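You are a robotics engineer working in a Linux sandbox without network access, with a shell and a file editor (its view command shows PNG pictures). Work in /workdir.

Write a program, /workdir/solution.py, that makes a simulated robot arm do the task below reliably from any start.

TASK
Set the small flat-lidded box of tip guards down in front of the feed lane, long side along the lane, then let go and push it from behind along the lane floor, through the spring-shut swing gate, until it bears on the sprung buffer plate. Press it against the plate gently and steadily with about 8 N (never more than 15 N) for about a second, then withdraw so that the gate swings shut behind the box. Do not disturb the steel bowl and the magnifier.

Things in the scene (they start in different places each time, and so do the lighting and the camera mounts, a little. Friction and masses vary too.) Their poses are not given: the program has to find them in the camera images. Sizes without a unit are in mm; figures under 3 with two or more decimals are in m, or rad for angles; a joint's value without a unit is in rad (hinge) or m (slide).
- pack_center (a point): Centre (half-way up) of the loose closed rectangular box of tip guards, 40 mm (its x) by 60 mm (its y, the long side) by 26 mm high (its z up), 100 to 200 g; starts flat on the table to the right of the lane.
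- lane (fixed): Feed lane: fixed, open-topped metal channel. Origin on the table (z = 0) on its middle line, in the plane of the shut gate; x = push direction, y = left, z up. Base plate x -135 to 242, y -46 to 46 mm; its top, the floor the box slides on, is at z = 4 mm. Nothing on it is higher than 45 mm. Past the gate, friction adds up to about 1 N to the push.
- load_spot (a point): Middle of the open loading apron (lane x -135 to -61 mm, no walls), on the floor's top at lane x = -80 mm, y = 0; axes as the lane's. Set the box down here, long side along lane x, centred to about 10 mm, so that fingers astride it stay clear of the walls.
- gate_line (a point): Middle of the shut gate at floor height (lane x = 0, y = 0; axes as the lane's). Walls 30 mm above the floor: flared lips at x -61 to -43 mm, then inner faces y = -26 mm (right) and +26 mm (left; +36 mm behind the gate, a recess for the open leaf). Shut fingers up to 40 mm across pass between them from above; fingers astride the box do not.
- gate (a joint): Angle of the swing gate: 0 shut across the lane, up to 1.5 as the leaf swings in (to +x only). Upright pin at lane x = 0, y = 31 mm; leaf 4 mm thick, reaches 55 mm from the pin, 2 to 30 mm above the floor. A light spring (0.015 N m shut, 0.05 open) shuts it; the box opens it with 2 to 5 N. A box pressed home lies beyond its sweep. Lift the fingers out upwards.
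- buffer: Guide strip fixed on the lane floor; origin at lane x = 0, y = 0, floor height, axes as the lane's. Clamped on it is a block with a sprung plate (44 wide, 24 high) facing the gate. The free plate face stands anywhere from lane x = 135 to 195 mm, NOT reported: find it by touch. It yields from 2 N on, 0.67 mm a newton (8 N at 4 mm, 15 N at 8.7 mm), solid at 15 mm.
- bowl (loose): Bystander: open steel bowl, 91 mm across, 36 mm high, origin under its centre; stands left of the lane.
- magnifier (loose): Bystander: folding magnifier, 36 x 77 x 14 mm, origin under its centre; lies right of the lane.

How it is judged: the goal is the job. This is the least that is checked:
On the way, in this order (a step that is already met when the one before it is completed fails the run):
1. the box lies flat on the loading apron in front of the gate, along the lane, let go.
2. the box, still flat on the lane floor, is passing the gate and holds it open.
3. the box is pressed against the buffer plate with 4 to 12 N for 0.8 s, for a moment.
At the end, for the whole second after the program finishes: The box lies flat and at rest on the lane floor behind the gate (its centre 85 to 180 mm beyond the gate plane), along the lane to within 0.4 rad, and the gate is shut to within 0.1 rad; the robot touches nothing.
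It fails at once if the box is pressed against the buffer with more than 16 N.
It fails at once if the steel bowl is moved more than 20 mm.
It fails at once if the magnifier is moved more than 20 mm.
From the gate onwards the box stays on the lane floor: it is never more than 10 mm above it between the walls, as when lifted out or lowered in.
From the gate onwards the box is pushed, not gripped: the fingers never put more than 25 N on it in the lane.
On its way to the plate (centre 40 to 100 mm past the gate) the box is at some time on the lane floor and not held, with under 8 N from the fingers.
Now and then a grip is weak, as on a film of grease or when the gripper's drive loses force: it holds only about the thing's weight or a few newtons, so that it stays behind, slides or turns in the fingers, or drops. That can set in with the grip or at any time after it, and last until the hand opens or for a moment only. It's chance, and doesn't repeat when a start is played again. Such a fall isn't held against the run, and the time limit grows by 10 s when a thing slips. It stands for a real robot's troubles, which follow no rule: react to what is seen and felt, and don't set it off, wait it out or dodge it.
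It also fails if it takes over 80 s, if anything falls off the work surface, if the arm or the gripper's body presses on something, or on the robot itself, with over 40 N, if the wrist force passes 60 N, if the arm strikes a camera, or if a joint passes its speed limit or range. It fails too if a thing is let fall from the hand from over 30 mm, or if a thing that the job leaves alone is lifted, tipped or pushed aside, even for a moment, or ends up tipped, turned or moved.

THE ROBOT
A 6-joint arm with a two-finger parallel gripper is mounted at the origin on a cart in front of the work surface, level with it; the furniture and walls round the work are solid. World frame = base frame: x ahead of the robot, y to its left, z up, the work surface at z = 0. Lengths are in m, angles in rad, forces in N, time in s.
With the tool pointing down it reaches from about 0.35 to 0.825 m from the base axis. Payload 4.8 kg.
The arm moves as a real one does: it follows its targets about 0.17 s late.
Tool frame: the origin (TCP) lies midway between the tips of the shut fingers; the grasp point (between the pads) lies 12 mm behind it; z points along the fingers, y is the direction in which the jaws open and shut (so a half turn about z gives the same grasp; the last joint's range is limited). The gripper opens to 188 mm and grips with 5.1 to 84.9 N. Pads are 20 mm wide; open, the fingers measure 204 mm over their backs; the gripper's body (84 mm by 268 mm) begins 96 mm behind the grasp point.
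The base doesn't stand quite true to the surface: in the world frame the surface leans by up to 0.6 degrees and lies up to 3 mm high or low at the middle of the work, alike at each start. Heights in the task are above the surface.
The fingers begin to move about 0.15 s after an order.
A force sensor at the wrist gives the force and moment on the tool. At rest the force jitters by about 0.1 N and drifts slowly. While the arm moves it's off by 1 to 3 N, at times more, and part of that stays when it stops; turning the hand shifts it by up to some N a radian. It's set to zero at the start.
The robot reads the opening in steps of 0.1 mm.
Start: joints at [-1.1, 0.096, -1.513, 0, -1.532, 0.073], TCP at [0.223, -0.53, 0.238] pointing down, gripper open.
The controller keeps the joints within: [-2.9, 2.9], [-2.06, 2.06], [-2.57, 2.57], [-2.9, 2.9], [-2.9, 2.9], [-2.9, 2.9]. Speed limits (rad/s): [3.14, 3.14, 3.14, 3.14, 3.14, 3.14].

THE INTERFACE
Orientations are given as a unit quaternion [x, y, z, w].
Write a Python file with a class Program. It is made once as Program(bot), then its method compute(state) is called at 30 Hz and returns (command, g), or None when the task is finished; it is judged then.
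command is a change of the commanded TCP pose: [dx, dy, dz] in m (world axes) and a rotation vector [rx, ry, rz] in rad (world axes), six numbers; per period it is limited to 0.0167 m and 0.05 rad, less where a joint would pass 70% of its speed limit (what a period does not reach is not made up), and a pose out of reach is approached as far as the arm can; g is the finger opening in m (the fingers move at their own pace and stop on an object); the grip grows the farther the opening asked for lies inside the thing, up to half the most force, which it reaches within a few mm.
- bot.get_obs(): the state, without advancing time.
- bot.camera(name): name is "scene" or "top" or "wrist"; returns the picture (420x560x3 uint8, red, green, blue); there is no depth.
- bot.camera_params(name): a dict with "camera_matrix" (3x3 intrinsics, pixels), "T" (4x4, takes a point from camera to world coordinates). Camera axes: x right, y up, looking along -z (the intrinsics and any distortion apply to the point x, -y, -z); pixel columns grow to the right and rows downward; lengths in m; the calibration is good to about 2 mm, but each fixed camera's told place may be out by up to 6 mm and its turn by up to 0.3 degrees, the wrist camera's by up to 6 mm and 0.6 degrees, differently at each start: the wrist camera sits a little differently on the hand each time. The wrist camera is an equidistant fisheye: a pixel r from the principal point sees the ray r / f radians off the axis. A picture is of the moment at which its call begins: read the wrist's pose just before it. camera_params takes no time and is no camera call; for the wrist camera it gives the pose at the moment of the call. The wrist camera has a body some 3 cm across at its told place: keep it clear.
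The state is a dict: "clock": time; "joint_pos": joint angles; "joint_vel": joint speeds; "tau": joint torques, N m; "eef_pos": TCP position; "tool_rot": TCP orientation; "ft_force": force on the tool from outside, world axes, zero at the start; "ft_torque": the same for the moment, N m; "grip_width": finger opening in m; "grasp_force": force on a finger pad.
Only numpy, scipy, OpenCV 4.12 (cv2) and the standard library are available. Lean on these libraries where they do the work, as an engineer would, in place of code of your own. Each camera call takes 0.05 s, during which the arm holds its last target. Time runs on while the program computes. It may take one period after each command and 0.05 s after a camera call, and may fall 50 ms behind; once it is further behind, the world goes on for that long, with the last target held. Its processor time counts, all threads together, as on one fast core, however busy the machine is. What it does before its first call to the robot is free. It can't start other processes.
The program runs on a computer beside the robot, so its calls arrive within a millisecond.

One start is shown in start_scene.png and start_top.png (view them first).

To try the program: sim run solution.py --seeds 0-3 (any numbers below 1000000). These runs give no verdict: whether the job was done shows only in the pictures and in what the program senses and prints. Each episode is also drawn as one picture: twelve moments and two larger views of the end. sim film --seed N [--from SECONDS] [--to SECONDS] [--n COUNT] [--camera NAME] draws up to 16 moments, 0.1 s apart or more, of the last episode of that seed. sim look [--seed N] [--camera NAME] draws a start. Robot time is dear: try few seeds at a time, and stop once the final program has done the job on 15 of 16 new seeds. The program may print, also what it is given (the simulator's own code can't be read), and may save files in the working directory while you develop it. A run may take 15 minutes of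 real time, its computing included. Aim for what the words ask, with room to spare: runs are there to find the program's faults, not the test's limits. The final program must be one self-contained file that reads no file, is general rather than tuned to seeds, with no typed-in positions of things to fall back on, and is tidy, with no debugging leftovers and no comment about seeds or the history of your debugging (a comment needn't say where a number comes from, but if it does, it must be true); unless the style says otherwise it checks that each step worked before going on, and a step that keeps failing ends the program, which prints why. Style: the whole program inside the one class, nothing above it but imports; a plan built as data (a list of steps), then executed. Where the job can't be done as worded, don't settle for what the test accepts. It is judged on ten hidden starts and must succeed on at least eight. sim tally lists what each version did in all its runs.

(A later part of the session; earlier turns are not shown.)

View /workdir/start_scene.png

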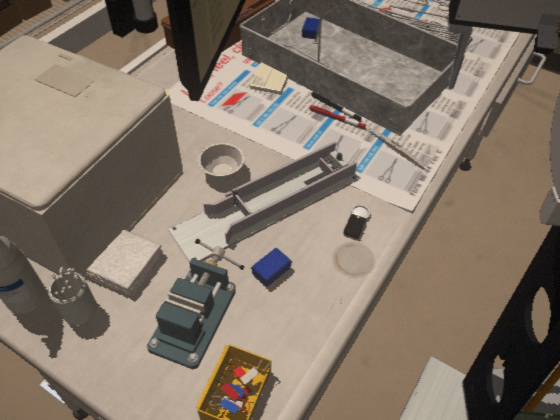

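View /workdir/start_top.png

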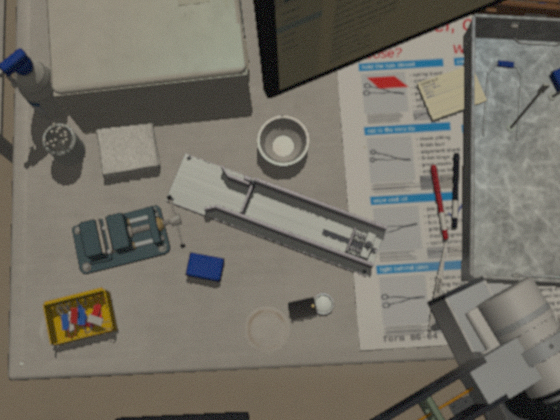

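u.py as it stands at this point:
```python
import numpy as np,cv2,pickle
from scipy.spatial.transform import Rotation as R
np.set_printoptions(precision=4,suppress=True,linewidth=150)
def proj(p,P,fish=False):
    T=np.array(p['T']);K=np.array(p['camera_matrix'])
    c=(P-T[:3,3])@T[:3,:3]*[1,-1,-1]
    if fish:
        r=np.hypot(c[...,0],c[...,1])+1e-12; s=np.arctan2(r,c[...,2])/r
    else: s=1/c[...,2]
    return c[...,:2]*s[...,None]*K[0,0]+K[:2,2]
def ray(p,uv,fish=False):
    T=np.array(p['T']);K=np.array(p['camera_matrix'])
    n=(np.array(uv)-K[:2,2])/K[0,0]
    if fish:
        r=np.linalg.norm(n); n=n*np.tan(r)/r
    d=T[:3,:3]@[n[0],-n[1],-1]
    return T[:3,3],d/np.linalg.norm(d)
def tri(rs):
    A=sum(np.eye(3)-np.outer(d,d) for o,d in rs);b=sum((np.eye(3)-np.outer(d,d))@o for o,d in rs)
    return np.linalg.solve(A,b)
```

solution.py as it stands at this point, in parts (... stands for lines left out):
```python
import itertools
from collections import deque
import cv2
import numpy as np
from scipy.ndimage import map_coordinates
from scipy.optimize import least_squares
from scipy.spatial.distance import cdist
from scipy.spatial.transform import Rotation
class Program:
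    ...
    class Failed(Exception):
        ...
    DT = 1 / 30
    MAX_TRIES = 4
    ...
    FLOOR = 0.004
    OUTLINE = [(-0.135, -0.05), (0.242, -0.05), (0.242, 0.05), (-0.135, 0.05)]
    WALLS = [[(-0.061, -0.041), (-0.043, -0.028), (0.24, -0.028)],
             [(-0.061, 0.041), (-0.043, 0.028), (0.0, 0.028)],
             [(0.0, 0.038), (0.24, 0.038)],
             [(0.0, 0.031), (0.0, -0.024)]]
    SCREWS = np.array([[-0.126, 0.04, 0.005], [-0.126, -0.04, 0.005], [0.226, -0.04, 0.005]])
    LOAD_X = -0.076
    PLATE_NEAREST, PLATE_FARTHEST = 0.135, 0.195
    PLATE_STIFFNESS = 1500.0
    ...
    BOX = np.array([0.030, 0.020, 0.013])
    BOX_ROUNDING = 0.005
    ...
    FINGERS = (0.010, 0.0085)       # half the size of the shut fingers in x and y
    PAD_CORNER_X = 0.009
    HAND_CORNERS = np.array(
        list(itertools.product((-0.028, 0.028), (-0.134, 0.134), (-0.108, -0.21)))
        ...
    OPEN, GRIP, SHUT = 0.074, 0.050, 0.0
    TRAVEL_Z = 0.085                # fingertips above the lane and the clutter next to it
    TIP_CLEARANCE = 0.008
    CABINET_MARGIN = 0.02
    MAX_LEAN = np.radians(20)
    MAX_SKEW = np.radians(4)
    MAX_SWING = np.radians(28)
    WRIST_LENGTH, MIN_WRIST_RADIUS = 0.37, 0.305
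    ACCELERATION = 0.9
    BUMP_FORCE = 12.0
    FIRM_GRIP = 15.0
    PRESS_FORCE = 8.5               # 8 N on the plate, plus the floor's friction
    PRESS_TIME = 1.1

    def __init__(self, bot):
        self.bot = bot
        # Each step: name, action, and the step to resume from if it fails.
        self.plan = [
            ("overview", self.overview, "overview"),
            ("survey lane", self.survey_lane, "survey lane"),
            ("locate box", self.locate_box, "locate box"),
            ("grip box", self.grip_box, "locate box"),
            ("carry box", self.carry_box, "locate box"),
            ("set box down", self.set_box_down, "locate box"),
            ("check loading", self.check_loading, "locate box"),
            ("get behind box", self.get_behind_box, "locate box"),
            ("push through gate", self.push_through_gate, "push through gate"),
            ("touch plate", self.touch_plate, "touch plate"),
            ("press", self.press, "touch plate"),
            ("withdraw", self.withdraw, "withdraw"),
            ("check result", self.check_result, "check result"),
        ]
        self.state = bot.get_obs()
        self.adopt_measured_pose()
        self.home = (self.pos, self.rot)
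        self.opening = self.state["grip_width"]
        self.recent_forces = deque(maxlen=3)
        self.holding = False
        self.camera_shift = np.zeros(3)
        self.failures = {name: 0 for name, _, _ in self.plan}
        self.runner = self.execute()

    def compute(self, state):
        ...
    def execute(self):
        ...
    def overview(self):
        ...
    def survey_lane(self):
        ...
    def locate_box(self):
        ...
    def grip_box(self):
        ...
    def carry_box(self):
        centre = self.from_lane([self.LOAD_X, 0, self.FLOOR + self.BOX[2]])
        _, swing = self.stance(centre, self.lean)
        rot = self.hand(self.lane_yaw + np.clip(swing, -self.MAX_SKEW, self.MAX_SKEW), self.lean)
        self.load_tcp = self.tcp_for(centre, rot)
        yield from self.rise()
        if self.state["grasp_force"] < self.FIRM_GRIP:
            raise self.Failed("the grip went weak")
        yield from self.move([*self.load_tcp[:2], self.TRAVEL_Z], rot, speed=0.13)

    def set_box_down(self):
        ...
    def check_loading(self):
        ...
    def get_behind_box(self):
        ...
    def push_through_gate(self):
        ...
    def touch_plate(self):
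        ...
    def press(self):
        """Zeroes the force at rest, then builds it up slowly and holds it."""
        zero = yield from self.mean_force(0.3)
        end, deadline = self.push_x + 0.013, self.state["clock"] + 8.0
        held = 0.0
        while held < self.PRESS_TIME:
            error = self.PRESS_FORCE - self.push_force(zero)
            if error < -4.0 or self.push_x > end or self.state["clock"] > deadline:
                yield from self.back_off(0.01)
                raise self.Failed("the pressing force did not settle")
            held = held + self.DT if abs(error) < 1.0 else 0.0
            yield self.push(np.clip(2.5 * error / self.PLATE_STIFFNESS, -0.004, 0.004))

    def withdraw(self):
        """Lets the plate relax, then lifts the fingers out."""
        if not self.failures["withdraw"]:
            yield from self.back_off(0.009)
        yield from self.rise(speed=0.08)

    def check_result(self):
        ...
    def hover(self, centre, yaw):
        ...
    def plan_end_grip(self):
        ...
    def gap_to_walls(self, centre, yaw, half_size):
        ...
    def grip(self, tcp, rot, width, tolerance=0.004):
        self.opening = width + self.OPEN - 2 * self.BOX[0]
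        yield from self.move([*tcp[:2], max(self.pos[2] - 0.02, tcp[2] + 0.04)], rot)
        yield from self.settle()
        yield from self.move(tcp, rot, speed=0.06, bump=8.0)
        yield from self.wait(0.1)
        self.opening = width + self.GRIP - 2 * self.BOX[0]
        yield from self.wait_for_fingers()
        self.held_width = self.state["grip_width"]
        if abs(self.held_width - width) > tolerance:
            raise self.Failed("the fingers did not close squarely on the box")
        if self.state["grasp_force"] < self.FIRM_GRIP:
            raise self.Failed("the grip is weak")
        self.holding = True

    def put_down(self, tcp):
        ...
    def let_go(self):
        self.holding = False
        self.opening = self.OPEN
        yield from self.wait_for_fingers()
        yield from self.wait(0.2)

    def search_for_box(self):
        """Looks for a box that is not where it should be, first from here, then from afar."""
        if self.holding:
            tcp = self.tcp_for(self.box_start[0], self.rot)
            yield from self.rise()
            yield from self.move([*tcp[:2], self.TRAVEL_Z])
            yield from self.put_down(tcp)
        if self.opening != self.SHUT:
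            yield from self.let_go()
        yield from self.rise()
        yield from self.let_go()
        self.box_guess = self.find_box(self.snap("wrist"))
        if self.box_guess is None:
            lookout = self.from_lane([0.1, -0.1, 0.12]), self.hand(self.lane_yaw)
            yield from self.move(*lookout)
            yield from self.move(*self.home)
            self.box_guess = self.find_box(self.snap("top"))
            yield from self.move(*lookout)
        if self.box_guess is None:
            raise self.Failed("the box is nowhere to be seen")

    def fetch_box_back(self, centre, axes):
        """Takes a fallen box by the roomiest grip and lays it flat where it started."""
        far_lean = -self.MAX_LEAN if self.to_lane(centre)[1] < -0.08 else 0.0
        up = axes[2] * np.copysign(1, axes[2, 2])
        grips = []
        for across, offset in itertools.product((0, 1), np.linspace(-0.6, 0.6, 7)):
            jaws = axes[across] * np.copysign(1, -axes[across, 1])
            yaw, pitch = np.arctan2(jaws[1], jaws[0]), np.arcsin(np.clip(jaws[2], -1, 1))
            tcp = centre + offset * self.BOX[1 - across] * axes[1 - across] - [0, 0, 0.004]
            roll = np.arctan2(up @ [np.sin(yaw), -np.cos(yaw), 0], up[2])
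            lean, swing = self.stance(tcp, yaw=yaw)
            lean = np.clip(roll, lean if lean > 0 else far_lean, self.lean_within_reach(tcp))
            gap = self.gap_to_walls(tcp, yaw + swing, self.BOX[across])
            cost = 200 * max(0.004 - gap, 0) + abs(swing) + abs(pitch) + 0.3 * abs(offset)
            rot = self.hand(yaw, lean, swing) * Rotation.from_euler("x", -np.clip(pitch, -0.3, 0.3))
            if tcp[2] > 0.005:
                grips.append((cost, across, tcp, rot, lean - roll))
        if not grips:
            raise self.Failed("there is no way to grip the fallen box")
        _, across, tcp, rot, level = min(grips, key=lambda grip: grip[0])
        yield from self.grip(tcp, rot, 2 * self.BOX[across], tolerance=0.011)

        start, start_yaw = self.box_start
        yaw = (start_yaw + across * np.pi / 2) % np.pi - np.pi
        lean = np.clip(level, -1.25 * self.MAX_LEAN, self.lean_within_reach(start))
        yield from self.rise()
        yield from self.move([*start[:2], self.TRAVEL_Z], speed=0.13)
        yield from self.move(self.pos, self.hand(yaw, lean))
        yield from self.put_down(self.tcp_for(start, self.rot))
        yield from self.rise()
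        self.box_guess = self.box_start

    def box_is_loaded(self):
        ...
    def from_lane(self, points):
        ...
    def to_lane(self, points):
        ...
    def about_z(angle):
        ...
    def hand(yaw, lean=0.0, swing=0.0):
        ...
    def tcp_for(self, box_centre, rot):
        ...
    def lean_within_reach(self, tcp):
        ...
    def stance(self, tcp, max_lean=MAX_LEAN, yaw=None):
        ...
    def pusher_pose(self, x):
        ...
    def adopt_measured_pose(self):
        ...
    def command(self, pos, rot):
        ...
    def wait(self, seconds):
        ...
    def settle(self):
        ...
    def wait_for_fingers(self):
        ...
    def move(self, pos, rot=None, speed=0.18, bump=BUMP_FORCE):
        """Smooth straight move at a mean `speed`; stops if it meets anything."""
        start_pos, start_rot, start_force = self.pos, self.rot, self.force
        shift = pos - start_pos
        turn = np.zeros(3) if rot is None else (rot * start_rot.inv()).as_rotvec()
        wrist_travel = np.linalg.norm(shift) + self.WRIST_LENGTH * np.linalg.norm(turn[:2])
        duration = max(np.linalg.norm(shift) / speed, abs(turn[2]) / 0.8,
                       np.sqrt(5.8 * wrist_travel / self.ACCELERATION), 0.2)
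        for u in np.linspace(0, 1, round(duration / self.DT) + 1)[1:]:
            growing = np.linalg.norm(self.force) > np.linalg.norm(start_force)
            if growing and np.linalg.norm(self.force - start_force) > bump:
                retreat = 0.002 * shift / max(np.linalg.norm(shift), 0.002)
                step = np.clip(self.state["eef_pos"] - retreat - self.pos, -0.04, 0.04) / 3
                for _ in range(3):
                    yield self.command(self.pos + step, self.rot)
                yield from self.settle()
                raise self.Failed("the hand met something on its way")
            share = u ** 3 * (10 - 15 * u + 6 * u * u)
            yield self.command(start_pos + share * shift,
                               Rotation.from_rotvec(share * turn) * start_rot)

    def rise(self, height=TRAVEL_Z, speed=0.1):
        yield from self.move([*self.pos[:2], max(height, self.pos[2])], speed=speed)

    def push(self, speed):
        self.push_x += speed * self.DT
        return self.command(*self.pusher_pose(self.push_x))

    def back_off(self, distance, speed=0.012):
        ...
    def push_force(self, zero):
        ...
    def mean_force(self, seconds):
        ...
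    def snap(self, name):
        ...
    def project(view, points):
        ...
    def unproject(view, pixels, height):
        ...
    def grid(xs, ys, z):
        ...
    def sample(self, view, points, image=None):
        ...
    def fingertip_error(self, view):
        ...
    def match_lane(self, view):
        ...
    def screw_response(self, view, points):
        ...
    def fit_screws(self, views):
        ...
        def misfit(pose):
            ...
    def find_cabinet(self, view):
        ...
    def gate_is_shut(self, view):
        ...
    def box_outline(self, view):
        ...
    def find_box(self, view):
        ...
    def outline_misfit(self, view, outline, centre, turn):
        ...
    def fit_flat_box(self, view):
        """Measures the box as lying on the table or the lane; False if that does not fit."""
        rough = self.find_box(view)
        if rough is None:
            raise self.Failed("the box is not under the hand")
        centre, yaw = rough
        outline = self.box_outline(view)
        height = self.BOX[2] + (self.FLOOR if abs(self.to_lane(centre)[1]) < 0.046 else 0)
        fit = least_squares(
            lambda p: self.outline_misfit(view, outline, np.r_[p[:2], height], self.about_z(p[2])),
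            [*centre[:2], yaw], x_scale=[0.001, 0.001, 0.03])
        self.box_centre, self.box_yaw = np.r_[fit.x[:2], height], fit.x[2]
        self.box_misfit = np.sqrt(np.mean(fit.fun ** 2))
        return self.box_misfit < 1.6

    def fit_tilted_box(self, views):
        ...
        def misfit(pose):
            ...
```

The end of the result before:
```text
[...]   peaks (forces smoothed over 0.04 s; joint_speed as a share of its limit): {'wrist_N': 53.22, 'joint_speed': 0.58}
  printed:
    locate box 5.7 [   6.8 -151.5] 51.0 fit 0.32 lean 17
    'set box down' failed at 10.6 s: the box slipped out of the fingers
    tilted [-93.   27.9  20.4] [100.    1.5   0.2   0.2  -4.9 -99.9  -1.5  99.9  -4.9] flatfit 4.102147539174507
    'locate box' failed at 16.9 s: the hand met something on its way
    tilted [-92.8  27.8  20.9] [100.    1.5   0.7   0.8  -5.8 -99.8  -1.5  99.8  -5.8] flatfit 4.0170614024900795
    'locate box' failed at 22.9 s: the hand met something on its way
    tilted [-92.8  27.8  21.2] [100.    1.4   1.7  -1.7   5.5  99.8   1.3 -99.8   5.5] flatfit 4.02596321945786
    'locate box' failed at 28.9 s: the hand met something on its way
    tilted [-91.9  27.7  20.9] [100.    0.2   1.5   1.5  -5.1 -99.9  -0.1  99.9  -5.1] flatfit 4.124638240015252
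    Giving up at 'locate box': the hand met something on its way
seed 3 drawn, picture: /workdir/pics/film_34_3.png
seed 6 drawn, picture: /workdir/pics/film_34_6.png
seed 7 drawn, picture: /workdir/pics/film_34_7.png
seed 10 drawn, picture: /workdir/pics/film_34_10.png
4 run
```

```bash
cd /workdir; python3 -c "
from u import *
for k,a,b in ((2534845,15.9,16.8),(2655012,15.3,17.2)):
  log,V,o,yaw=pickle.load(open(f'd/r_{k}.pkl','rb'));r=R.from_euler('z',yaw).as_matrix()
  for l in log[::2]:
      if a<l[1]['clock']<b: print(round(l[1]['clock'],2),((l[1]['eef_pos']-o)@r*1e3).round(1),((l[2]-o)@r*1e3).round(1),(l[1]['ft_force']@r).round(1),(l[1]['ft_torque']@r).round(1),(R.from_euler('z',-yaw)*R.from_quat(l[1]['tool_rot'])*R.from_euler('xz',[np.pi,np.pi/2]).inv()).as_euler('XZY',degrees=True).round())
"; cp $(sim film --seed 10 --from 11 --to 17 --n 8 --camera wrist| grep -o '/work.*png') m.png;cp $(sim film --seed 7 --from 9.4 --to 21 --n 12 --camera scene| grep -o '/work.*png') m2.png
```

View /workdir/m.png

View /workdir/m2.png

```text
15.97 [-95.7  28.2  63.4] [-94.4  27.2  48.2] [ 0.5 -0.  -0.9] [-0.5  0.   0. ] [20. 17.  0.]
16.03 [-96.4  29.7  61.4] [-94.   27.4  40.7] [-0.3  1.2 -0.3] [-0.4  0.1  0. ] [20. 17.  0.]
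16.1 [-96.1  30.1  56.4] [-93.7  27.5  33.3] [ 0.4  1.6 -0.3] [-0.4  0.   0. ] [20. 17.  0.]
16.17 [-95.1  29.4  48.9] [-93.4  27.7  26.6] [ 0.2  1.1 -1.8] [-0.5  0.   0. ] [20. 17.  0.]
16.23 [-94.   29.   41.1] [-93.2  27.8  21.5] [ 0.   0.9 -0.3] [-0.5  0.   0. ] [20. 17.  0.]
16.3 [-93.2  28.7  33.7] [-93.1  27.9  18.2] [ 0.1  0.  -2.1] [-0.5  0.   0. ] [20. 17.  0.]
16.37 [-93.1  29.2  30.5] [-93.1  28.3  22.3] [  2.1 -10.3  19.5] [-1.2 -1.3 -1.2] [20. 16.  0.]
16.43 [-92.9  29.6  29.8] [-93.2  29.2  32.5] [ -2.4 -29.7  45.9] [-2.8 -1.4 -0.9] [20. 16.  0.]
16.5 [-92.9  29.7  29.9] [-93.2  29.2  32.5] [ -1.3 -29.   44.1] [-3.3 -1.7 -1.2] [20. 16.  0.]
16.57 [-92.9  29.5  30.1] [-93.2  29.2  32.5] [ -2.9 -23.2  32.3] [-2.8 -0.7 -0.7] [20. 16.  0.]
16.63 [-92.9  29.4  30.3] [-93.2  29.2  32.5] [ -3.  -16.2  22.7] [-2.1 -0.3 -0.4] [20. 16.  0.]
16.7 [-92.8  29.2  30.4] [-93.2  29.2  32.5] [ -3.2 -13.4  19.3] [-1.7 -0.1 -0.3] [20. 17.  0.]
16.77 [-92.8  29.2  30.4] [-93.2  29.2  32.5] [ -3.1 -12.1  17.8] [-1.6 -0.  -0.2] [20. 17.  0.]
15.35 [-96.8 -55.    8.1] [-97.  -55.1  25.9] [-0.2  0.6 -1.9] [-0.   0.1  0. ] [ 3. -3. -0.]
15.42 [-95.9 -56.5   8.5] [-97.  -55.1  37.2] [-0.7  0.5 -5.5] [-0.   0.1 -0. ] [ 3. -3. -0.]
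15.48 [-93.8 -59.8  13.1] [-97.  -55.1  49.6] [ 0.7 -2.6 -5.8] [-0.3 -0.1 -0. ] [ 3. -3. -1.]
15.55 [-94.9 -57.7  21.7] [-97.  -55.1  61.7] [  2.9   0.4 -22.1] [ 0.5 -0.2  0. ] [ 3. -3. -0.]
15.62 [-96.  -54.4  35.5] [-96.7 -54.9  55.9] [  2.7  -1.9 -14.1] [ 0.7 -0.3 -0. ] [ 4. -3. -0.]
15.68 [-98.  -50.8  42.4] [-96.  -54.4  33.5] [-11.4  17.8 -42.9] [ 3.8  2.2 -0.2] [ 4. -3.  0.]
15.75 [-99.2 -50.2  46.2] [-96.  -54.4  33.5] [ -5.3  18.3 -26.4] [ 4.   0.8 -0.2] [ 4. -3.  0.]
15.82 [-98.8 -49.9  45.7] [-96.  -54.4  33.5] [-1.7  5.1 -8.7] [ 1.1  0.2 -0. ] [ 4. -3.  0.]
15.88 [-97.2 -51.3  43.4] [-96.  -54.4  33.5] [ 0.   0.6 -2.3] [ 0. -0. -0.] [ 4. -3.  0.]
15.95 [-95.8 -53.7  39.9] [-96.  -54.4  33.5] [ 0.9 -1.6 -4. ] [-0.3  0.  -0. ] [ 4. -3. -0.]
16.02 [-96.  -53.3  38. ] [-96.  -54.4  33.5] [ 0.2 -0.6 -3. ] [-0.1  0.1  0. ] [ 4. -3. -0.]
16.08 [-96.1 -53.3  36.8] [-96.  -54.4  33.5] [ 0.3 -0.1 -3. ] [-0.1  0.   0. ] [ 4. -3. -0.]
16.15 [-95.9 -53.5  35.7] [-96.  -53.4  36.9] [-0.3 -0.5 -3.1] [-0.1  0.   0. ] [ 4. -3. -0.]
16.22 [-95.9 -53.7  35.1] [-96.  -53.4  40.5] [-0.2 -0.3 -3.6] [-0.1  0.1  0. ] [ 4. -3. -0.]
16.28 [-95.8 -53.8  34.9] [-96.  -53.4  47.9] [-0.4 -0.6 -3.7] [-0.2  0.1  0. ] [ 4. -3. -0.]
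16.35 [-95.8 -53.8  35. ] [-96.  -53.4  57.9] [-0.4  0.3 -3.9] [-0.   0.2  0. ] [ 3. -3. -0.]
16.42 [-95.5 -54.9  35.7] [-96.  -53.4  68.5] [-1.2  0.2 -6.4] [-0.1  0.3  0. ] [ 3. -3. -0.]
16.48 [-95.1 -55.2  41.4] [-96.  -53.4  77.4] [ -0.1   8.9 -22.6] [ 1.8 -0.1 -0. ] [ 3. -3. -0.]
16.55 [-95.3 -54.4  45.8] [-95.5 -53.9  53.3] [-10.5  12.4 -40.8] [ 2.5  1.9 -0.2] [ 3. -4. -0.]
16.62 [-95.8 -55.3  51.7] [-95.2 -54.1  41.3] [ -2.4  11.3 -32.4] [ 2.7  0.1 -0.2] [ 3. -3. -0.]
16.68 [-96.1 -53.8  52.4] [-95.2 -54.1  41.3] [ -3.6   3.8 -14.1] [ 0.8  0.7 -0.1] [ 4. -3. -0.]
16.75 [-96.5 -53.2  50.5] [-95.2 -54.1  41.3] [-0.6  0.8 -2.2] [-0.  0. -0.] [ 4. -3.  0.]
16.82 [-95.8 -54.7  45.7] [-95.2 -54.1  41.3] [-1.1  0.9 -4. ] [-0.1  0.1  0. ] [ 3. -3. -0.]
16.88 [-95.  -55.8  42.8] [-95.2 -54.1  41.3] [-0.1 -0.1 -4.1] [-0.2  0.   0. ] [ 3. -3. -0.]
16.95 [-95.2 -55.   41.6] [-95.2 -54.1  41.3] [-0.1 -0.2 -3.1] [-0.1  0.  -0. ] [ 3. -3. -0.]
17.02 [-95.2 -54.9  40.7] [-95.2 -54.9  40.8] [ 0.1 -0.  -3.2] [-0.1  0.  -0. ] [ 3. -3. -0.]
17.08 [-95.1 -54.9  40. ] [-95.2 -54.9  42.9] [-0.2 -0.1 -3.6] [-0.1  0.   0. ] [ 3. -3. -0.]
17.15 [-95.  -55.   39.6] [-95.2 -54.9  48.7] [ 0.3 -0.2 -3.6] [-0.1  0.  -0. ] [ 3. -3. -0.]
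```

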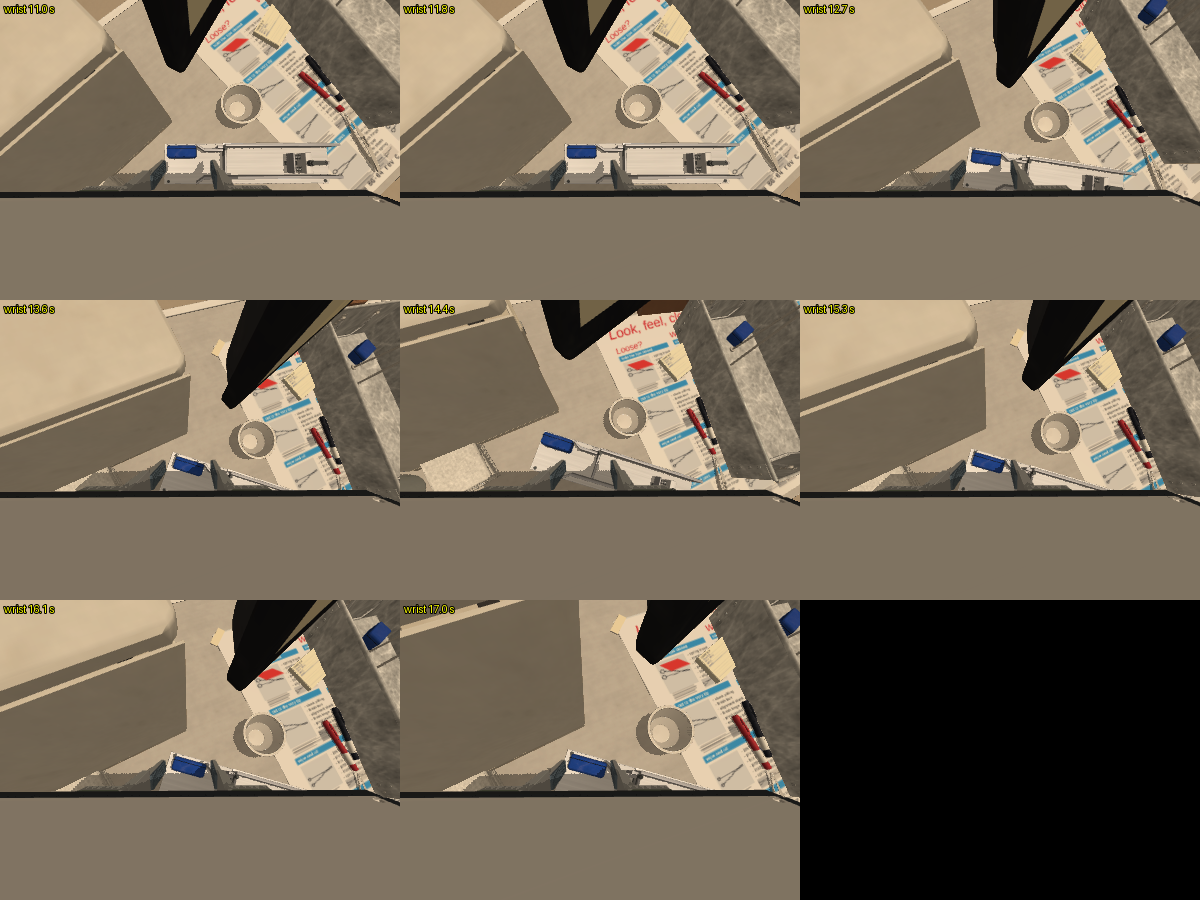

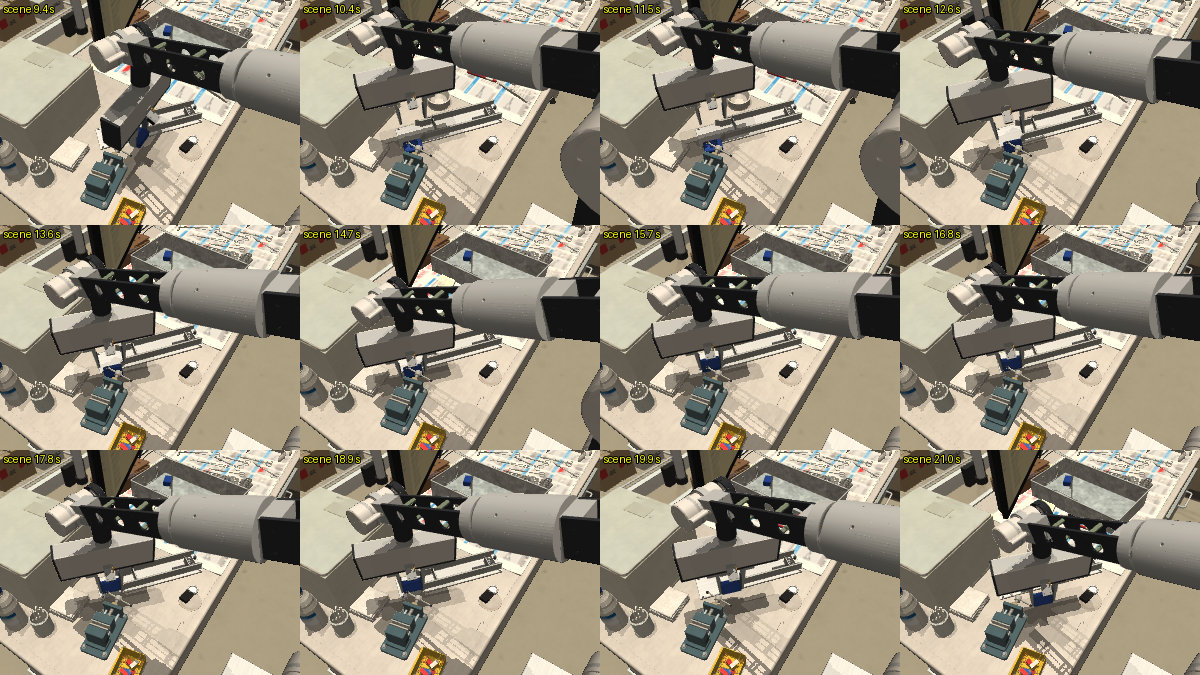

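```bash
cd /workdir; python3 - <<'E'
s=open('solution.py').read()
def rep(a,b):
    global s
    assert s.count(a)==1,a
    s=s.replace(a,b)
def between(a,b,new):
    global s
    i=s.index(a);j=s.index(b,i);s=s[:i]+new+s[j:]
between('''                retreat = 0.002''','''                raise self.Failed("the hand met''','''                yield from self.give_way(start_force)
''')
rep('''    def rise(self, height=TRAVEL_Z, speed=0.1):
''','''    def give_way(self, zero):
        """Stops where the hand is, then steps a little along the force it feels."""
        force = self.force - zero
        away = force / np.linalg.norm(force)
        step = np.clip(self.state["eef_pos"] + 0.003 * away - self.pos, -0.019, 0.019) / 2
        for _ in range(2):
            yield self.command(self.pos + step, self.rot)
        if self.holding:
            aside = np.r_[away[:2], 0] / max(np.hypot(*away[:2]), 0.2)
            for _ in range(12):
                yield self.command(self.pos + 0.001 * aside, self.rot)
        yield from self.wait(0.4)

    def approach_speed(self):
        """Slow for gripping and lifting a box that has fallen among other things."""
        return 0.06 if np.hypot(*(self.pos - self.box_start[0])[:2]) < 0.03 else 0.02

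    def rise(self, height=TRAVEL_Z):
        speed = self.approach_speed() if self.holding else 0.08
''')
rep("self.rise(speed=0.08)","self.rise()")
rep("speed=0.06, bump=8.0","speed=self.approach_speed(), bump=6.0")
rep("BUMP_FORCE = 12.0","BUMP_FORCE = 10.0")
rep("max(self.pos[2] - 0.02, tcp[2] + 0.04)","self.TRAVEL_Z - 0.02")
rep("np.linspace(-0.6, 0.6, 7)","np.linspace(-0.015, 0.015, 11)")
rep('''            tcp = centre + offset * self.BOX[1 - across] * axes[1 - across] - [0, 0, 0.004]
            roll = np.arctan2(up @ [np.sin(yaw), -np.cos(yaw), 0], up[2])
''','''            right = np.array([np.sin(yaw), -np.cos(yaw), 0])
            tcp = centre + offset * right
            tcp[2] = max(tcp[2] - 0.002, self.FLOOR + self.TIP_CLEARANCE)
            roll = np.arctan2(up @ right, up[2])
''')
between('''            cost = 200''','''        _, across, tcp''','''            cost = 200 * max(0.004 - gap, 0) + abs(swing) + 3 * pitch ** 2 + 15 * abs(offset)
            rot = self.hand(yaw, lean, swing) * Rotation.from_euler("x", -np.clip(pitch, -0.3, 0.3))
            grips.append((cost, across, tcp, rot, lean - roll))
''')
rep('''        yield from self.move([*start[:2], self.TRAVEL_Z], speed=0.13)
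        yield from self.move(self.pos, self.hand(yaw, lean))
        yield from self.put_down(self.tcp_for(start, self.rot))
''','''        laid = self.hand(yaw, lean)
        target = start + (laid * rot.inv()).apply(tcp - centre)
        yield from self.move([*target[:2], self.TRAVEL_Z], speed=0.13)
        yield from self.move(self.pos, laid)
        yield from self.put_down(np.r_[target[:2], max(target[2], self.TIP_CLEARANCE)])
''')
rep('''        yield from self.rise()
        laid = self.hand(yaw, lean)
        target = start + (laid * rot.inv()).apply(tcp - centre)
''','''        laid = self.hand(yaw, lean)
        target = start + (laid * rot.inv()).apply(tcp - centre)
        yield from self.rise()
''')
open('solution.py','w').write(s)
E
python3 -c "
from solution import *
print((Program.hand(0.)*Rotation.from_euler('x',-.3)).apply([0,1,0]))"
cat solution.py dbg.py drop.py > devd.py; sim run devd.py --seeds 7,8,10 | grep -v -e overview -e survey
```

```text
[ 9.55336489e-01 -1.63064007e-16  2.95520207e-01]
seed 7: stopped at 80.00 s: out of time (80.0 s, 0.27 s of it while the program computed)
  peaks (forces smoothed over 0.04 s; joint_speed as a share of its limit): {'wrist_N': 8.62, 'joint_speed': 0.59}
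  printed:
    locate box 5.8 [ -10.2 -119.8] 48.8 fit 0.58 lean 3
    'carry box' failed at 10.5 s: the box slipped out of the fingers
    tilted [-39.6 -62.9  19.6] [ 99.9   5.1  -1.6   0.1  28.7  95.8   5.3 -95.7  28.7] flatfit 4.755119740379884
    'locate box' failed at 18.3 s: the hand met something on its way
    tilted [-39.4 -62.8  21.1] [ 100.    -0.3    0.6    0.6    0.9 -100.     0.3  100.     0.9] flatfit 2.781740196506289
    'locate box' failed at 35.2 s: the box lay awkwardly, so it was put back on the open table
    tilted [ -20.1 -109.3   21.8] [ 66.2  74.9   0.8   0.   -1.1 100.   74.9 -66.2  -0.7] flatfit 3.073847145288147
    'locate box' failed at 46.8 s: the box lay awkwardly, so it was put back on the open table
    locate box 48.1 [   0.5 -126.1] 48.9 fit 0.45 lean 3
    check loading 57.4 [-76.9   1.1] 0.5 fit 0.53 lean 3
seed 8: ran (57.94 s, 0.21 s of it while the program computed)
  peaks (forces smoothed over 0.04 s; joint_speed as a share of its limit): {'wrist_N': 8.27, 'joint_speed': 0.55}
  printed:
    locate box 5.3 [  34.4 -142.4] 20.0 fit 0.57 lean 0
    'carry box' failed at 10.2 s: the box slipped out of the fingers
    'locate box' failed at 27.3 s: the box lay awkwardly, so it was put back on the open table
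    locate box 28.3 [  37.5 -141.7] 20.5 fit 0.42 lean 0
    check loading 37.7 [-77.   -0.1] -0.1 fit 0.34 lean 0
    Done: the box is home and the gate is shut.
seed 10: ran (59.82 s, 0.2 s of it while the program computed)
  peaks (forces smoothed over 0.04 s; joint_speed as a share of its limit): {'wrist_N': 8.84, 'joint_speed': 0.58}
  printed:
    locate box 5.6 [   6.9 -151.5] 50.8 fit 0.34 lean 17
    'set box down' failed at 11.1 s: the box slipped out of the fingers
    tilted [-96.6  26.6  20.7] [ 99.7   7.1  -0.8   0.4   5.3  99.9   7.1 -99.6   5.2] flatfit 4.089885362960028
    'locate box' failed at 28.6 s: the box lay awkwardly, so it was put back on the open table
    locate box 30.1 [  -1.  -145.9] 41.4 fit 0.2 lean 17
    check loading 39.9 [-75.5   1.5] 0.1 fit 0.23 lean 17
    Done: the box is home and the gate is shut.
seed 7 drawn, picture: /workdir/pics/film_37_7.png
seed 8 drawn, picture: /workdir/pics/film_37_8.png
seed 10 drawn, picture: /workdir/pics/film_37_10.png
3 run
```

```bash
cd /workdir; python3 - <<'E'
s=open('solution.py').read()
def rep(a,b):
    global s
    assert s.count(a)==1,a
    s=s.replace(a,b)
rep('''        self.box_misfit = np.sqrt(np.mean(fit.fun ** 2))
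        return self.box_misfit < 1.6''','''        return np.sqrt(np.mean(fit.fun ** 2)) < 1.8''')
rep('''        held = 0.0
        while held < self.PRESS_TIME:
            error = self.PRESS_FORCE - self.push_force(zero)
''','''        held = []
        while len(held) * self.DT < self.PRESS_TIME:
            force = self.push_force(zero)
            error = self.PRESS_FORCE - force
''')
rep('''            held = held + self.DT if abs(error) < 1.0 else 0.0
''','''            held = held + [force] if abs(error) < 1.0 else []
''')
rep('''-0.004, 0.004))
''','''-0.004, 0.004))
        print(f"Pressed with {min(held):.1f} to {max(held):.1f} N for {self.PRESS_TIME} s.")
''')
rep('''        self.holding = False
        self.camera_shift = np.zeros(3)
''','''        self.force = np.zeros(3)
        self.holding, self.held_width = False, None
        # What the cameras find, and what the steps hand on to each other.
        self.camera_shift = np.zeros(3)
        self.lane_origin = self.lane_yaw = self.cabinet_x = None
        self.box_start = self.box_guess = self.box_centre = self.box_yaw = None
        self.lean = self.load_tcp = self.push_x = None
''')
rep("# Each step: name, action, and the step to resume from if it fails.","# Each step: name, action, and the step to resume from if it fails.\n        # An action may return the name of a step to skip to.")
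open('solution.py','w').write(s)
E
sed -n 60,440p solution.py; sim run solution.py --seeds 100-103
```

```text
    FIRM_GRIP = 15.0
    PRESS_FORCE = 8.5               # 8 N on the plate, plus the floor's friction
    PRESS_TIME = 1.1

    def __init__(self, bot):
        self.bot = bot
        # Each step: name, action, and the step to resume from if it fails.
        # An action may return the name of a step to skip to.
        self.plan = [
            ("overview", self.overview, "overview"),
            ("survey lane", self.survey_lane, "survey lane"),
            ("locate box", self.locate_box, "locate box"),
            ("grip box", self.grip_box, "locate box"),
            ("carry box", self.carry_box, "locate box"),
            ("set box down", self.set_box_down, "locate box"),
            ("check loading", self.check_loading, "locate box"),
            ("get behind box", self.get_behind_box, "locate box"),
            ("push through gate", self.push_through_gate, "push through gate"),
            ("touch plate", self.touch_plate, "touch plate"),
            ("press", self.press, "touch plate"),
            ("withdraw", self.withdraw, "withdraw"),
            ("check result", self.check_result, "check result"),
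        ]
        self.state = bot.get_obs()
        self.adopt_measured_pose()
        self.home = (self.pos, self.rot)
        self.opening = self.state["grip_width"]
        self.recent_forces = deque(maxlen=3)
        self.force = np.zeros(3)
        self.holding, self.held_width = False, None
        # What the cameras find, and what the steps hand on to each other.
        self.camera_shift = np.zeros(3)
        self.lane_origin = self.lane_yaw = self.cabinet_x = None
        self.box_start = self.box_guess = self.box_centre = self.box_yaw = None
        self.lean = self.load_tcp = self.push_x = None
        self.failures = {name: 0 for name, _, _ in self.plan}
        self.runner = self.execute()

    def compute(self, state):
        self.state = state
        self.recent_forces.append(state["ft_force"])
        self.force = np.median(self.recent_forces, axis=0)
        return next(self.runner, None)

    def execute(self):
        names = [name for name, _, _ in self.plan]
        index = 0
        while index < len(self.plan):
            name, action, resume = self.plan[index]
            try:
                skip_to = yield from action()
                index = names.index(skip_to) if skip_to else index + 1
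            except self.Failed as failure:
                self.failures[name] += 1
                if self.failures[name] >= self.MAX_TRIES:
                    print(f"Giving up at '{name}': {failure}")
                    return
                print(f"'{name}' failed at {self.state['clock']:.1f} s: {failure}")
                index = names.index(resume)
        print("Done: the box is home and the gate is shut.")

    # ---------------------------------------------------------------- steps

    def overview(self):
        """Finds the lane, the box and the cabinet roughly, from above."""
        yield from self.wait(0.2)
        self.camera_shift += self.fingertip_error(self.snap("wrist"))
        top = self.snap("top")
        self.match_lane(top)
        self.fit_screws([top])
        self.cabinet_x = self.find_cabinet(top)
        self.box_guess = self.find_box(top)
        if self.box_guess is None:
            raise self.Failed("no box beside the lane")
        self.box_start = self.box_guess

    def survey_lane(self):
        """Refines the lane's pose with the wrist camera, the hand turned as it will push."""
        self.opening = self.OPEN
        height = 0.11 + 0.025 * self.failures["survey lane"]
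        views = []
        for x, y in ((0.14, -0.11), (-0.03, -0.07)):
            yield from self.move(self.from_lane([x, y, height]), self.hand(self.lane_yaw))
            yield from self.settle()
            views.append(self.snap("wrist"))
        x_from_above = self.lane_origin[0]
        if not self.fit_screws(views):
            raise self.Failed("the lane's screws were not found")
        self.cabinet_x += self.lane_origin[0] - x_from_above

    def locate_box(self):
        """Measures the box from close above, wherever it started or fell."""
        if self.box_guess is None:
            yield from self.search_for_box()
        centre, yaw = self.box_guess
        self.box_guess = None
        yield from self.hover(centre, yaw)
        view = self.snap("wrist")
        if self.fit_flat_box(view):
            if self.box_is_loaded():
                return "get behind box"
            if self.plan_end_grip():
                return None
            centre, axes = self.box_centre, self.about_z(self.box_yaw).T
        else:
            yield from self.move(self.pos + [-0.07, -0.04, 0])
            yield from self.settle()
            centre, axes = self.fit_tilted_box([view, self.snap("wrist")])
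        yield from self.fetch_box_back(centre, axes)
        raise self.Failed("the box lay awkwardly, so it was put back on the open table")

    def grip_box(self):
        rot = self.hand(self.box_yaw, self.lean)
        yield from self.grip(self.tcp_for(self.box_centre, rot), rot, 2 * self.BOX[0])

    def carry_box(self):
        centre = self.from_lane([self.LOAD_X, 0, self.FLOOR + self.BOX[2]])
        _, swing = self.stance(centre, self.lean)
        rot = self.hand(self.lane_yaw + np.clip(swing, -self.MAX_SKEW, self.MAX_SKEW), self.lean)
        self.load_tcp = self.tcp_for(centre, rot)
        yield from self.rise()
        if self.state["grasp_force"] < self.FIRM_GRIP:
            raise self.Failed("the grip went weak")
        yield from self.move([*self.load_tcp[:2], self.TRAVEL_Z], rot, speed=0.13)

    def set_box_down(self):
        yield from self.put_down(self.load_tcp)

    def check_loading(self):
        yield from self.rise(0.05)
        yield from self.settle()
        if not (self.fit_flat_box(self.snap("wrist")) and self.box_is_loaded()):
            raise self.Failed("the box does not lie straight on the apron")

    def get_behind_box(self):
        x = self.to_lane(self.box_centre)[0] - self.BOX[0] - 0.006
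        tcp, rot = self.pusher_pose(x)
        self.opening = self.SHUT
        yield from self.wait_for_fingers()
        yield from self.move([*tcp[:2], self.pos[2]], rot, speed=0.1)
        yield from self.settle()
        yield from self.move(tcp, rot, speed=0.04, bump=6.0)
        yield from self.settle()
        self.push_x = x

    def push_through_gate(self):
        """Pushes until the box is just short of the nearest place the plate can be."""
        end = self.PLATE_NEAREST - 2 * self.BOX[0] - 0.008
        zero = yield from self.mean_force(0.2)
        speed = 0.0
        while self.push_x < end:
            if self.push_force(zero) > self.BUMP_FORCE:
                yield from self.back_off(0.012)
                raise self.Failed("the box jammed on its way through the gate")
            speed = min(speed + 0.08 * self.DT, 0.035, 0.008 + 2 * (end - self.push_x))
            yield self.push(speed)
        yield from self.wait(0.3)

    def touch_plate(self):
        """Creeps on until the plate pushes back, then unloads the fingers again."""
        end = self.PLATE_FARTHEST - 2 * self.BOX[0] + 0.015
        zero = yield from self.mean_force(0.2)
        while self.push_force(zero) < 3.0:
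            if self.push_x > end:
                raise self.Failed("no buffer plate was felt")
            yield self.push(0.012)
        yield from self.back_off(0.007)

    def press(self):
        """Zeroes the force at rest, then builds it up slowly and holds it."""
        zero = yield from self.mean_force(0.3)
        end, deadline = self.push_x + 0.013, self.state["clock"] + 8.0
        held = []
        while len(held) * self.DT < self.PRESS_TIME:
            force = self.push_force(zero)
            error = self.PRESS_FORCE - force
            if error < -4.0 or self.push_x > end or self.state["clock"] > deadline:
                yield from self.back_off(0.01)
                raise self.Failed("the pressing force did not settle")
            held = held + [force] if abs(error) < 1.0 else []
            yield self.push(np.clip(2.5 * error / self.PLATE_STIFFNESS, -0.004, 0.004))
        print(f"Pressed with {min(held):.1f} to {max(held):.1f} N for {self.PRESS_TIME} s.")

    def withdraw(self):
        """Lets the plate relax, then lifts the fingers out."""
        if not self.failures["withdraw"]:
            yield from self.back_off(0.009)
        yield from self.rise()

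    def check_result(self):
        self.opening = 0.12
        x = 0.11 + 0.02 * self.failures["check result"]
        yield from self.move(self.from_lane([x, -0.066, 0.1]), self.hand(self.lane_yaw))
        yield from self.settle()
        view = self.snap("wrist")
        found = self.find_box(view)
        if found is None or not 0.085 < self.to_lane(found[0])[0] < 0.18:
            raise self.Failed("the box is not seen behind the gate")
        if not self.gate_is_shut(view):
            raise self.Failed("the gate is not seen shut")

    # ---------------------------------------------------------------- handling the box

    def hover(self, centre, yaw):
        lean, swing = self.stance(centre, yaw=yaw)
        yield from self.move([*centre[:2], self.TRAVEL_Z], self.hand(yaw, lean, swing))
        yield from self.settle()

    def plan_end_grip(self):
        """Chooses the lean that setting down will need; False if there is no room to grip so."""
        needed, _ = self.stance(self.from_lane([self.LOAD_X, 0, 0]))
        self.lean = min(needed, self.lean_within_reach(self.box_centre))
        _, swing = self.stance(self.box_centre, self.lean, self.box_yaw)
        gap = self.gap_to_walls(self.box_centre, self.box_yaw, self.BOX[0])
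        return abs(swing) < self.MAX_SKEW and gap > 0.001

    def gap_to_walls(self, centre, yaw, half_size):
        """Room between the lane's walls and the open fingers astride the box."""
        along = np.outer((-1, 1), half_size + np.linspace(0.002, 0.016, 5)).ravel()
        fingers = self.grid(along, np.linspace(-1, 1, 5) * self.FINGERS[0], 0).reshape(-1, 3)
        fingers = self.to_lane(fingers @ self.about_z(yaw).T + centre)
        walls = np.vstack([np.linspace(a, b, 80)
                           for wall in self.WALLS for a, b in zip(wall, wall[1:])])
        return cdist(fingers[:, :2], walls).min() - 0.002

    def grip(self, tcp, rot, width, tolerance=0.004):
        self.opening = width + self.OPEN - 2 * self.BOX[0]
        yield from self.move([*tcp[:2], self.TRAVEL_Z - 0.02], rot)
        yield from self.settle()
        yield from self.move(tcp, rot, speed=self.approach_speed(), bump=6.0)
        yield from self.wait(0.1)
        self.opening = width + self.GRIP - 2 * self.BOX[0]
        yield from self.wait_for_fingers()
        self.held_width = self.state["grip_width"]
        if abs(self.held_width - width) > tolerance:
            raise self.Failed("the fingers did not close squarely on the box")
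        if self.state["grasp_force"] < self.FIRM_GRIP:
            raise self.Failed("the grip is weak")
        self.holding = True

    def put_down(self, tcp):
        """Lowers the box until the ground carries it, and lets go."""
        yield from self.move(tcp + [0, 0, 0.028], speed=0.08)
        yield from self.wait(0.3)
        zero = (yield from self.mean_force(0.15))[2]
        # In a weak grip the box may slide up unfelt, so the descent has a lower end too.
        while self.force[2] - zero < 3.5 and self.pos[2] > tcp[2] - 0.004:
            speed = 0.02 if self.pos[2] > tcp[2] + 0.003 else 0.008
            yield self.command(self.pos - [0, 0, speed * self.DT], self.rot)
        yield self.command([*self.pos[:2], self.state["eef_pos"][2]], self.rot)
        yield from self.let_go()

    def let_go(self):
        self.holding = False
        self.opening = self.OPEN
        yield from self.wait_for_fingers()
        yield from self.wait(0.2)

    def search_for_box(self):
        """Looks for a box that is not where it should be, first from here, then from afar."""
        if self.holding:
            tcp = self.tcp_for(self.box_start[0], self.rot)
            yield from self.rise()
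            yield from self.move([*tcp[:2], self.TRAVEL_Z])
            yield from self.put_down(tcp)
        if self.opening != self.SHUT:
            yield from self.let_go()
        yield from self.rise()
        yield from self.let_go()
        self.box_guess = self.find_box(self.snap("wrist"))
        if self.box_guess is None:
            lookout = self.from_lane([0.1, -0.1, 0.12]), self.hand(self.lane_yaw)
            yield from self.move(*lookout)
            yield from self.move(*self.home)
            self.box_guess = self.find_box(self.snap("top"))
            yield from self.move(*lookout)
        if self.box_guess is None:
            raise self.Failed("the box is nowhere to be seen")

    def fetch_box_back(self, centre, axes):
        """Takes a fallen box by the roomiest grip and lays it flat where it started."""
        far_lean = -self.MAX_LEAN if self.to_lane(centre)[1] < -0.08 else 0.0
        up = axes[2] * np.copysign(1, axes[2, 2])
        grips = []
        for across, offset in itertools.product((0, 1), np.linspace(-0.015, 0.015, 11)):
            jaws = axes[across] * np.copysign(1, -axes[across, 1])
            yaw, pitch = np.arctan2(jaws[1], jaws[0]), np.arcsin(np.clip(jaws[2], -1, 1))
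            right = np.array([np.sin(yaw), -np.cos(yaw), 0])
            tcp = centre + offset * right
            tcp[2] = max(tcp[2] - 0.002, self.FLOOR + self.TIP_CLEARANCE)
            roll = np.arctan2(up @ right, up[2])
            lean, swing = self.stance(tcp, yaw=yaw)
            lean = np.clip(roll, lean if lean > 0 else far_lean, self.lean_within_reach(tcp))
            gap = self.gap_to_walls(tcp, yaw + swing, self.BOX[across])
            cost = 200 * max(0.004 - gap, 0) + abs(swing) + 3 * pitch ** 2 + 15 * abs(offset)
            rot = self.hand(yaw, lean, swing) * Rotation.from_euler("x", -np.clip(pitch, -0.3, 0.3))
            grips.append((cost, across, tcp, rot, lean - roll))
        _, across, tcp, rot, level = min(grips, key=lambda grip: grip[0])
        yield from self.grip(tcp, rot, 2 * self.BOX[across], tolerance=0.011)

        start, start_yaw = self.box_start
        yaw = (start_yaw + across * np.pi / 2) % np.pi - np.pi
        lean = np.clip(level, -1.25 * self.MAX_LEAN, self.lean_within_reach(start))
        laid = self.hand(yaw, lean)
        target = start + (laid * rot.inv()).apply(tcp - centre)
        yield from self.rise()
        yield from self.move([*target[:2], self.TRAVEL_Z], speed=0.13)
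        yield from self.move(self.pos, laid)
        yield from self.put_down(np.r_[target[:2], max(target[2], self.TIP_CLEARANCE)])
        yield from self.rise()
        self.box_guess = self.box_start

    def box_is_loaded(self):
        x, y, _ = self.to_lane(self.box_centre)
        return -0.095 < x < -0.065 and abs(y) < 0.008 and abs(self.box_yaw - self.lane_yaw) < 0.14

    # ---------------------------------------------------------------- poses

    def from_lane(self, points):
        return np.asarray(points) @ self.about_z(self.lane_yaw).T + self.lane_origin

    def to_lane(self, points):
        return (points - self.lane_origin) @ self.about_z(self.lane_yaw)

    @staticmethod
    def about_z(angle):
        return Rotation.from_euler("z", angle).as_matrix()

    @staticmethod
    def hand(yaw, lean=0.0, swing=0.0):
        """Tool down, jaws along the heading yaw + swing, leaning to the right of `yaw`."""
        return (Rotation.from_euler("ZXZ", [yaw, lean, swing + np.pi / 2])
                * Rotation.from_euler("x", np.pi))

    def tcp_for(self, box_centre, rot):
        return box_centre + rot.apply([0, 0, self.BOX[2] - self.TIP_CLEARANCE])

    def lean_within_reach(self, tcp):
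        room = np.hypot(*tcp[:2]) - self.MIN_WRIST_RADIUS
        return float(np.clip(room / self.WRIST_LENGTH, 0, self.MAX_LEAN))

    def stance(self, tcp, max_lean=MAX_LEAN, yaw=None):
        """The least lean, and after that swing, that keeps the hand off the cabinet."""
        effort = np.linspace(0, 2, 41)
        lean = max_lean * np.minimum(effort, 1)
        heading = np.full_like(effort, self.lane_yaw if yaw is None else yaw)
        full_swing = np.clip(-np.pi / 2 - heading, -self.MAX_SWING, self.MAX_SWING)
        swing = full_swing * np.maximum(effort - 1, 0)
        rots = Rotation.from_euler("ZXZ", np.c_[heading, lean, swing + np.pi / 2]).as_matrix()
        reach = tcp[0] + (rots[:, 0] @ (self.HAND_CORNERS * [1, -1, -1]).T).max(axis=1)
        gap = np.maximum.accumulate(self.cabinet_x - reach)
        return tuple(np.interp(self.CABINET_MARGIN, gap, angles) for angles in (lean, swing))

    def pusher_pose(self, x):
        """Tool pose with the shut fingers' leading face or edge at lane (x, 0)."""
        half_width, half_depth = self.FINGERS
        lean, swing = self.stance(self.from_lane([x - half_depth, 0, 0]))
        back = half_depth * np.cos(swing) + half_width * abs(np.sin(swing))
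        left = 0.01 * np.tan(lean) + 0.006 * np.clip(swing / 0.2, -1, 1)
        height = self.FLOOR + self.TIP_CLEARANCE + half_width * np.sin(lean)
        return self.from_lane([x - back, left, height]), self.hand(self.lane_yaw, lean, swing)

    # ---------------------------------------------------------------- motion and force

    def adopt_measured_pose(self):
        self.pos = np.array(self.state["eef_pos"])
        self.rot = Rotation.from_quat(self.state["tool_rot"])

    def command(self, pos, rot):
        if self.holding and self.state["grip_width"] < self.held_width - 0.005:
            self.holding = False
            raise self.Failed("the box slipped out of the fingers")
        step = np.r_[pos - self.pos, (rot * self.rot.inv()).as_rotvec()]
        self.pos, self.rot = np.array(pos), rot
        return step, self.opening

    def wait(self, seconds):
        for _ in range(round(seconds / self.DT)):
            yield self.command(self.pos, self.rot)

    def settle(self):
seed 100: ran (40.03 s, 0.21 s of it while the program computed)
  peaks (forces smoothed over 0.04 s; joint_speed as a share of its limit): {'wrist_N': 8.46, 'joint_speed': 0.65}
  printed:
    Pressed with 7.6 to 8.6 N for 1.1 s.
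    Done: the box is home and the gate is shut.
seed 101: ran (35.86 s, 0.24 s of it while the program computed)
  peaks (forces smoothed over 0.04 s; joint_speed as a share of its limit): {'wrist_N': 8.32, 'joint_speed': 0.31}
  printed:
    Pressed with 7.6 to 8.5 N for 1.1 s.
    Done: the box is home and the gate is shut.
seed 102: ran (37.93 s, 0.22 s of it while the program computed)
  peaks (forces smoothed over 0.04 s; joint_speed as a share of its limit): {'wrist_N': 8.9, 'joint_speed': 0.46}
  printed:
    Pressed with 7.6 to 8.4 N for 1.1 s.
    Done: the box is home and the gate is shut.
seed 103: ran (35.45 s, 0.23 s of it while the program computed)
  peaks (forces smoothed over 0.04 s; joint_speed as a share of its limit): {'wrist_N': 8.98, 'joint_speed': 0.52}
  printed:
    Pressed with 7.5 to 8.6 N for 1.1 s.
    Done: the box is home and the gate is shut.
seed 100 drawn, picture: /workdir/pics/film_41_100.png
seed 101 drawn, picture: /workdir/pics/film_41_101.png
seed 102 drawn, picture: /workdir/pics/film_41_102.png
seed 103 drawn, picture: /workdir/pics/film_41_103.png
4 run
```

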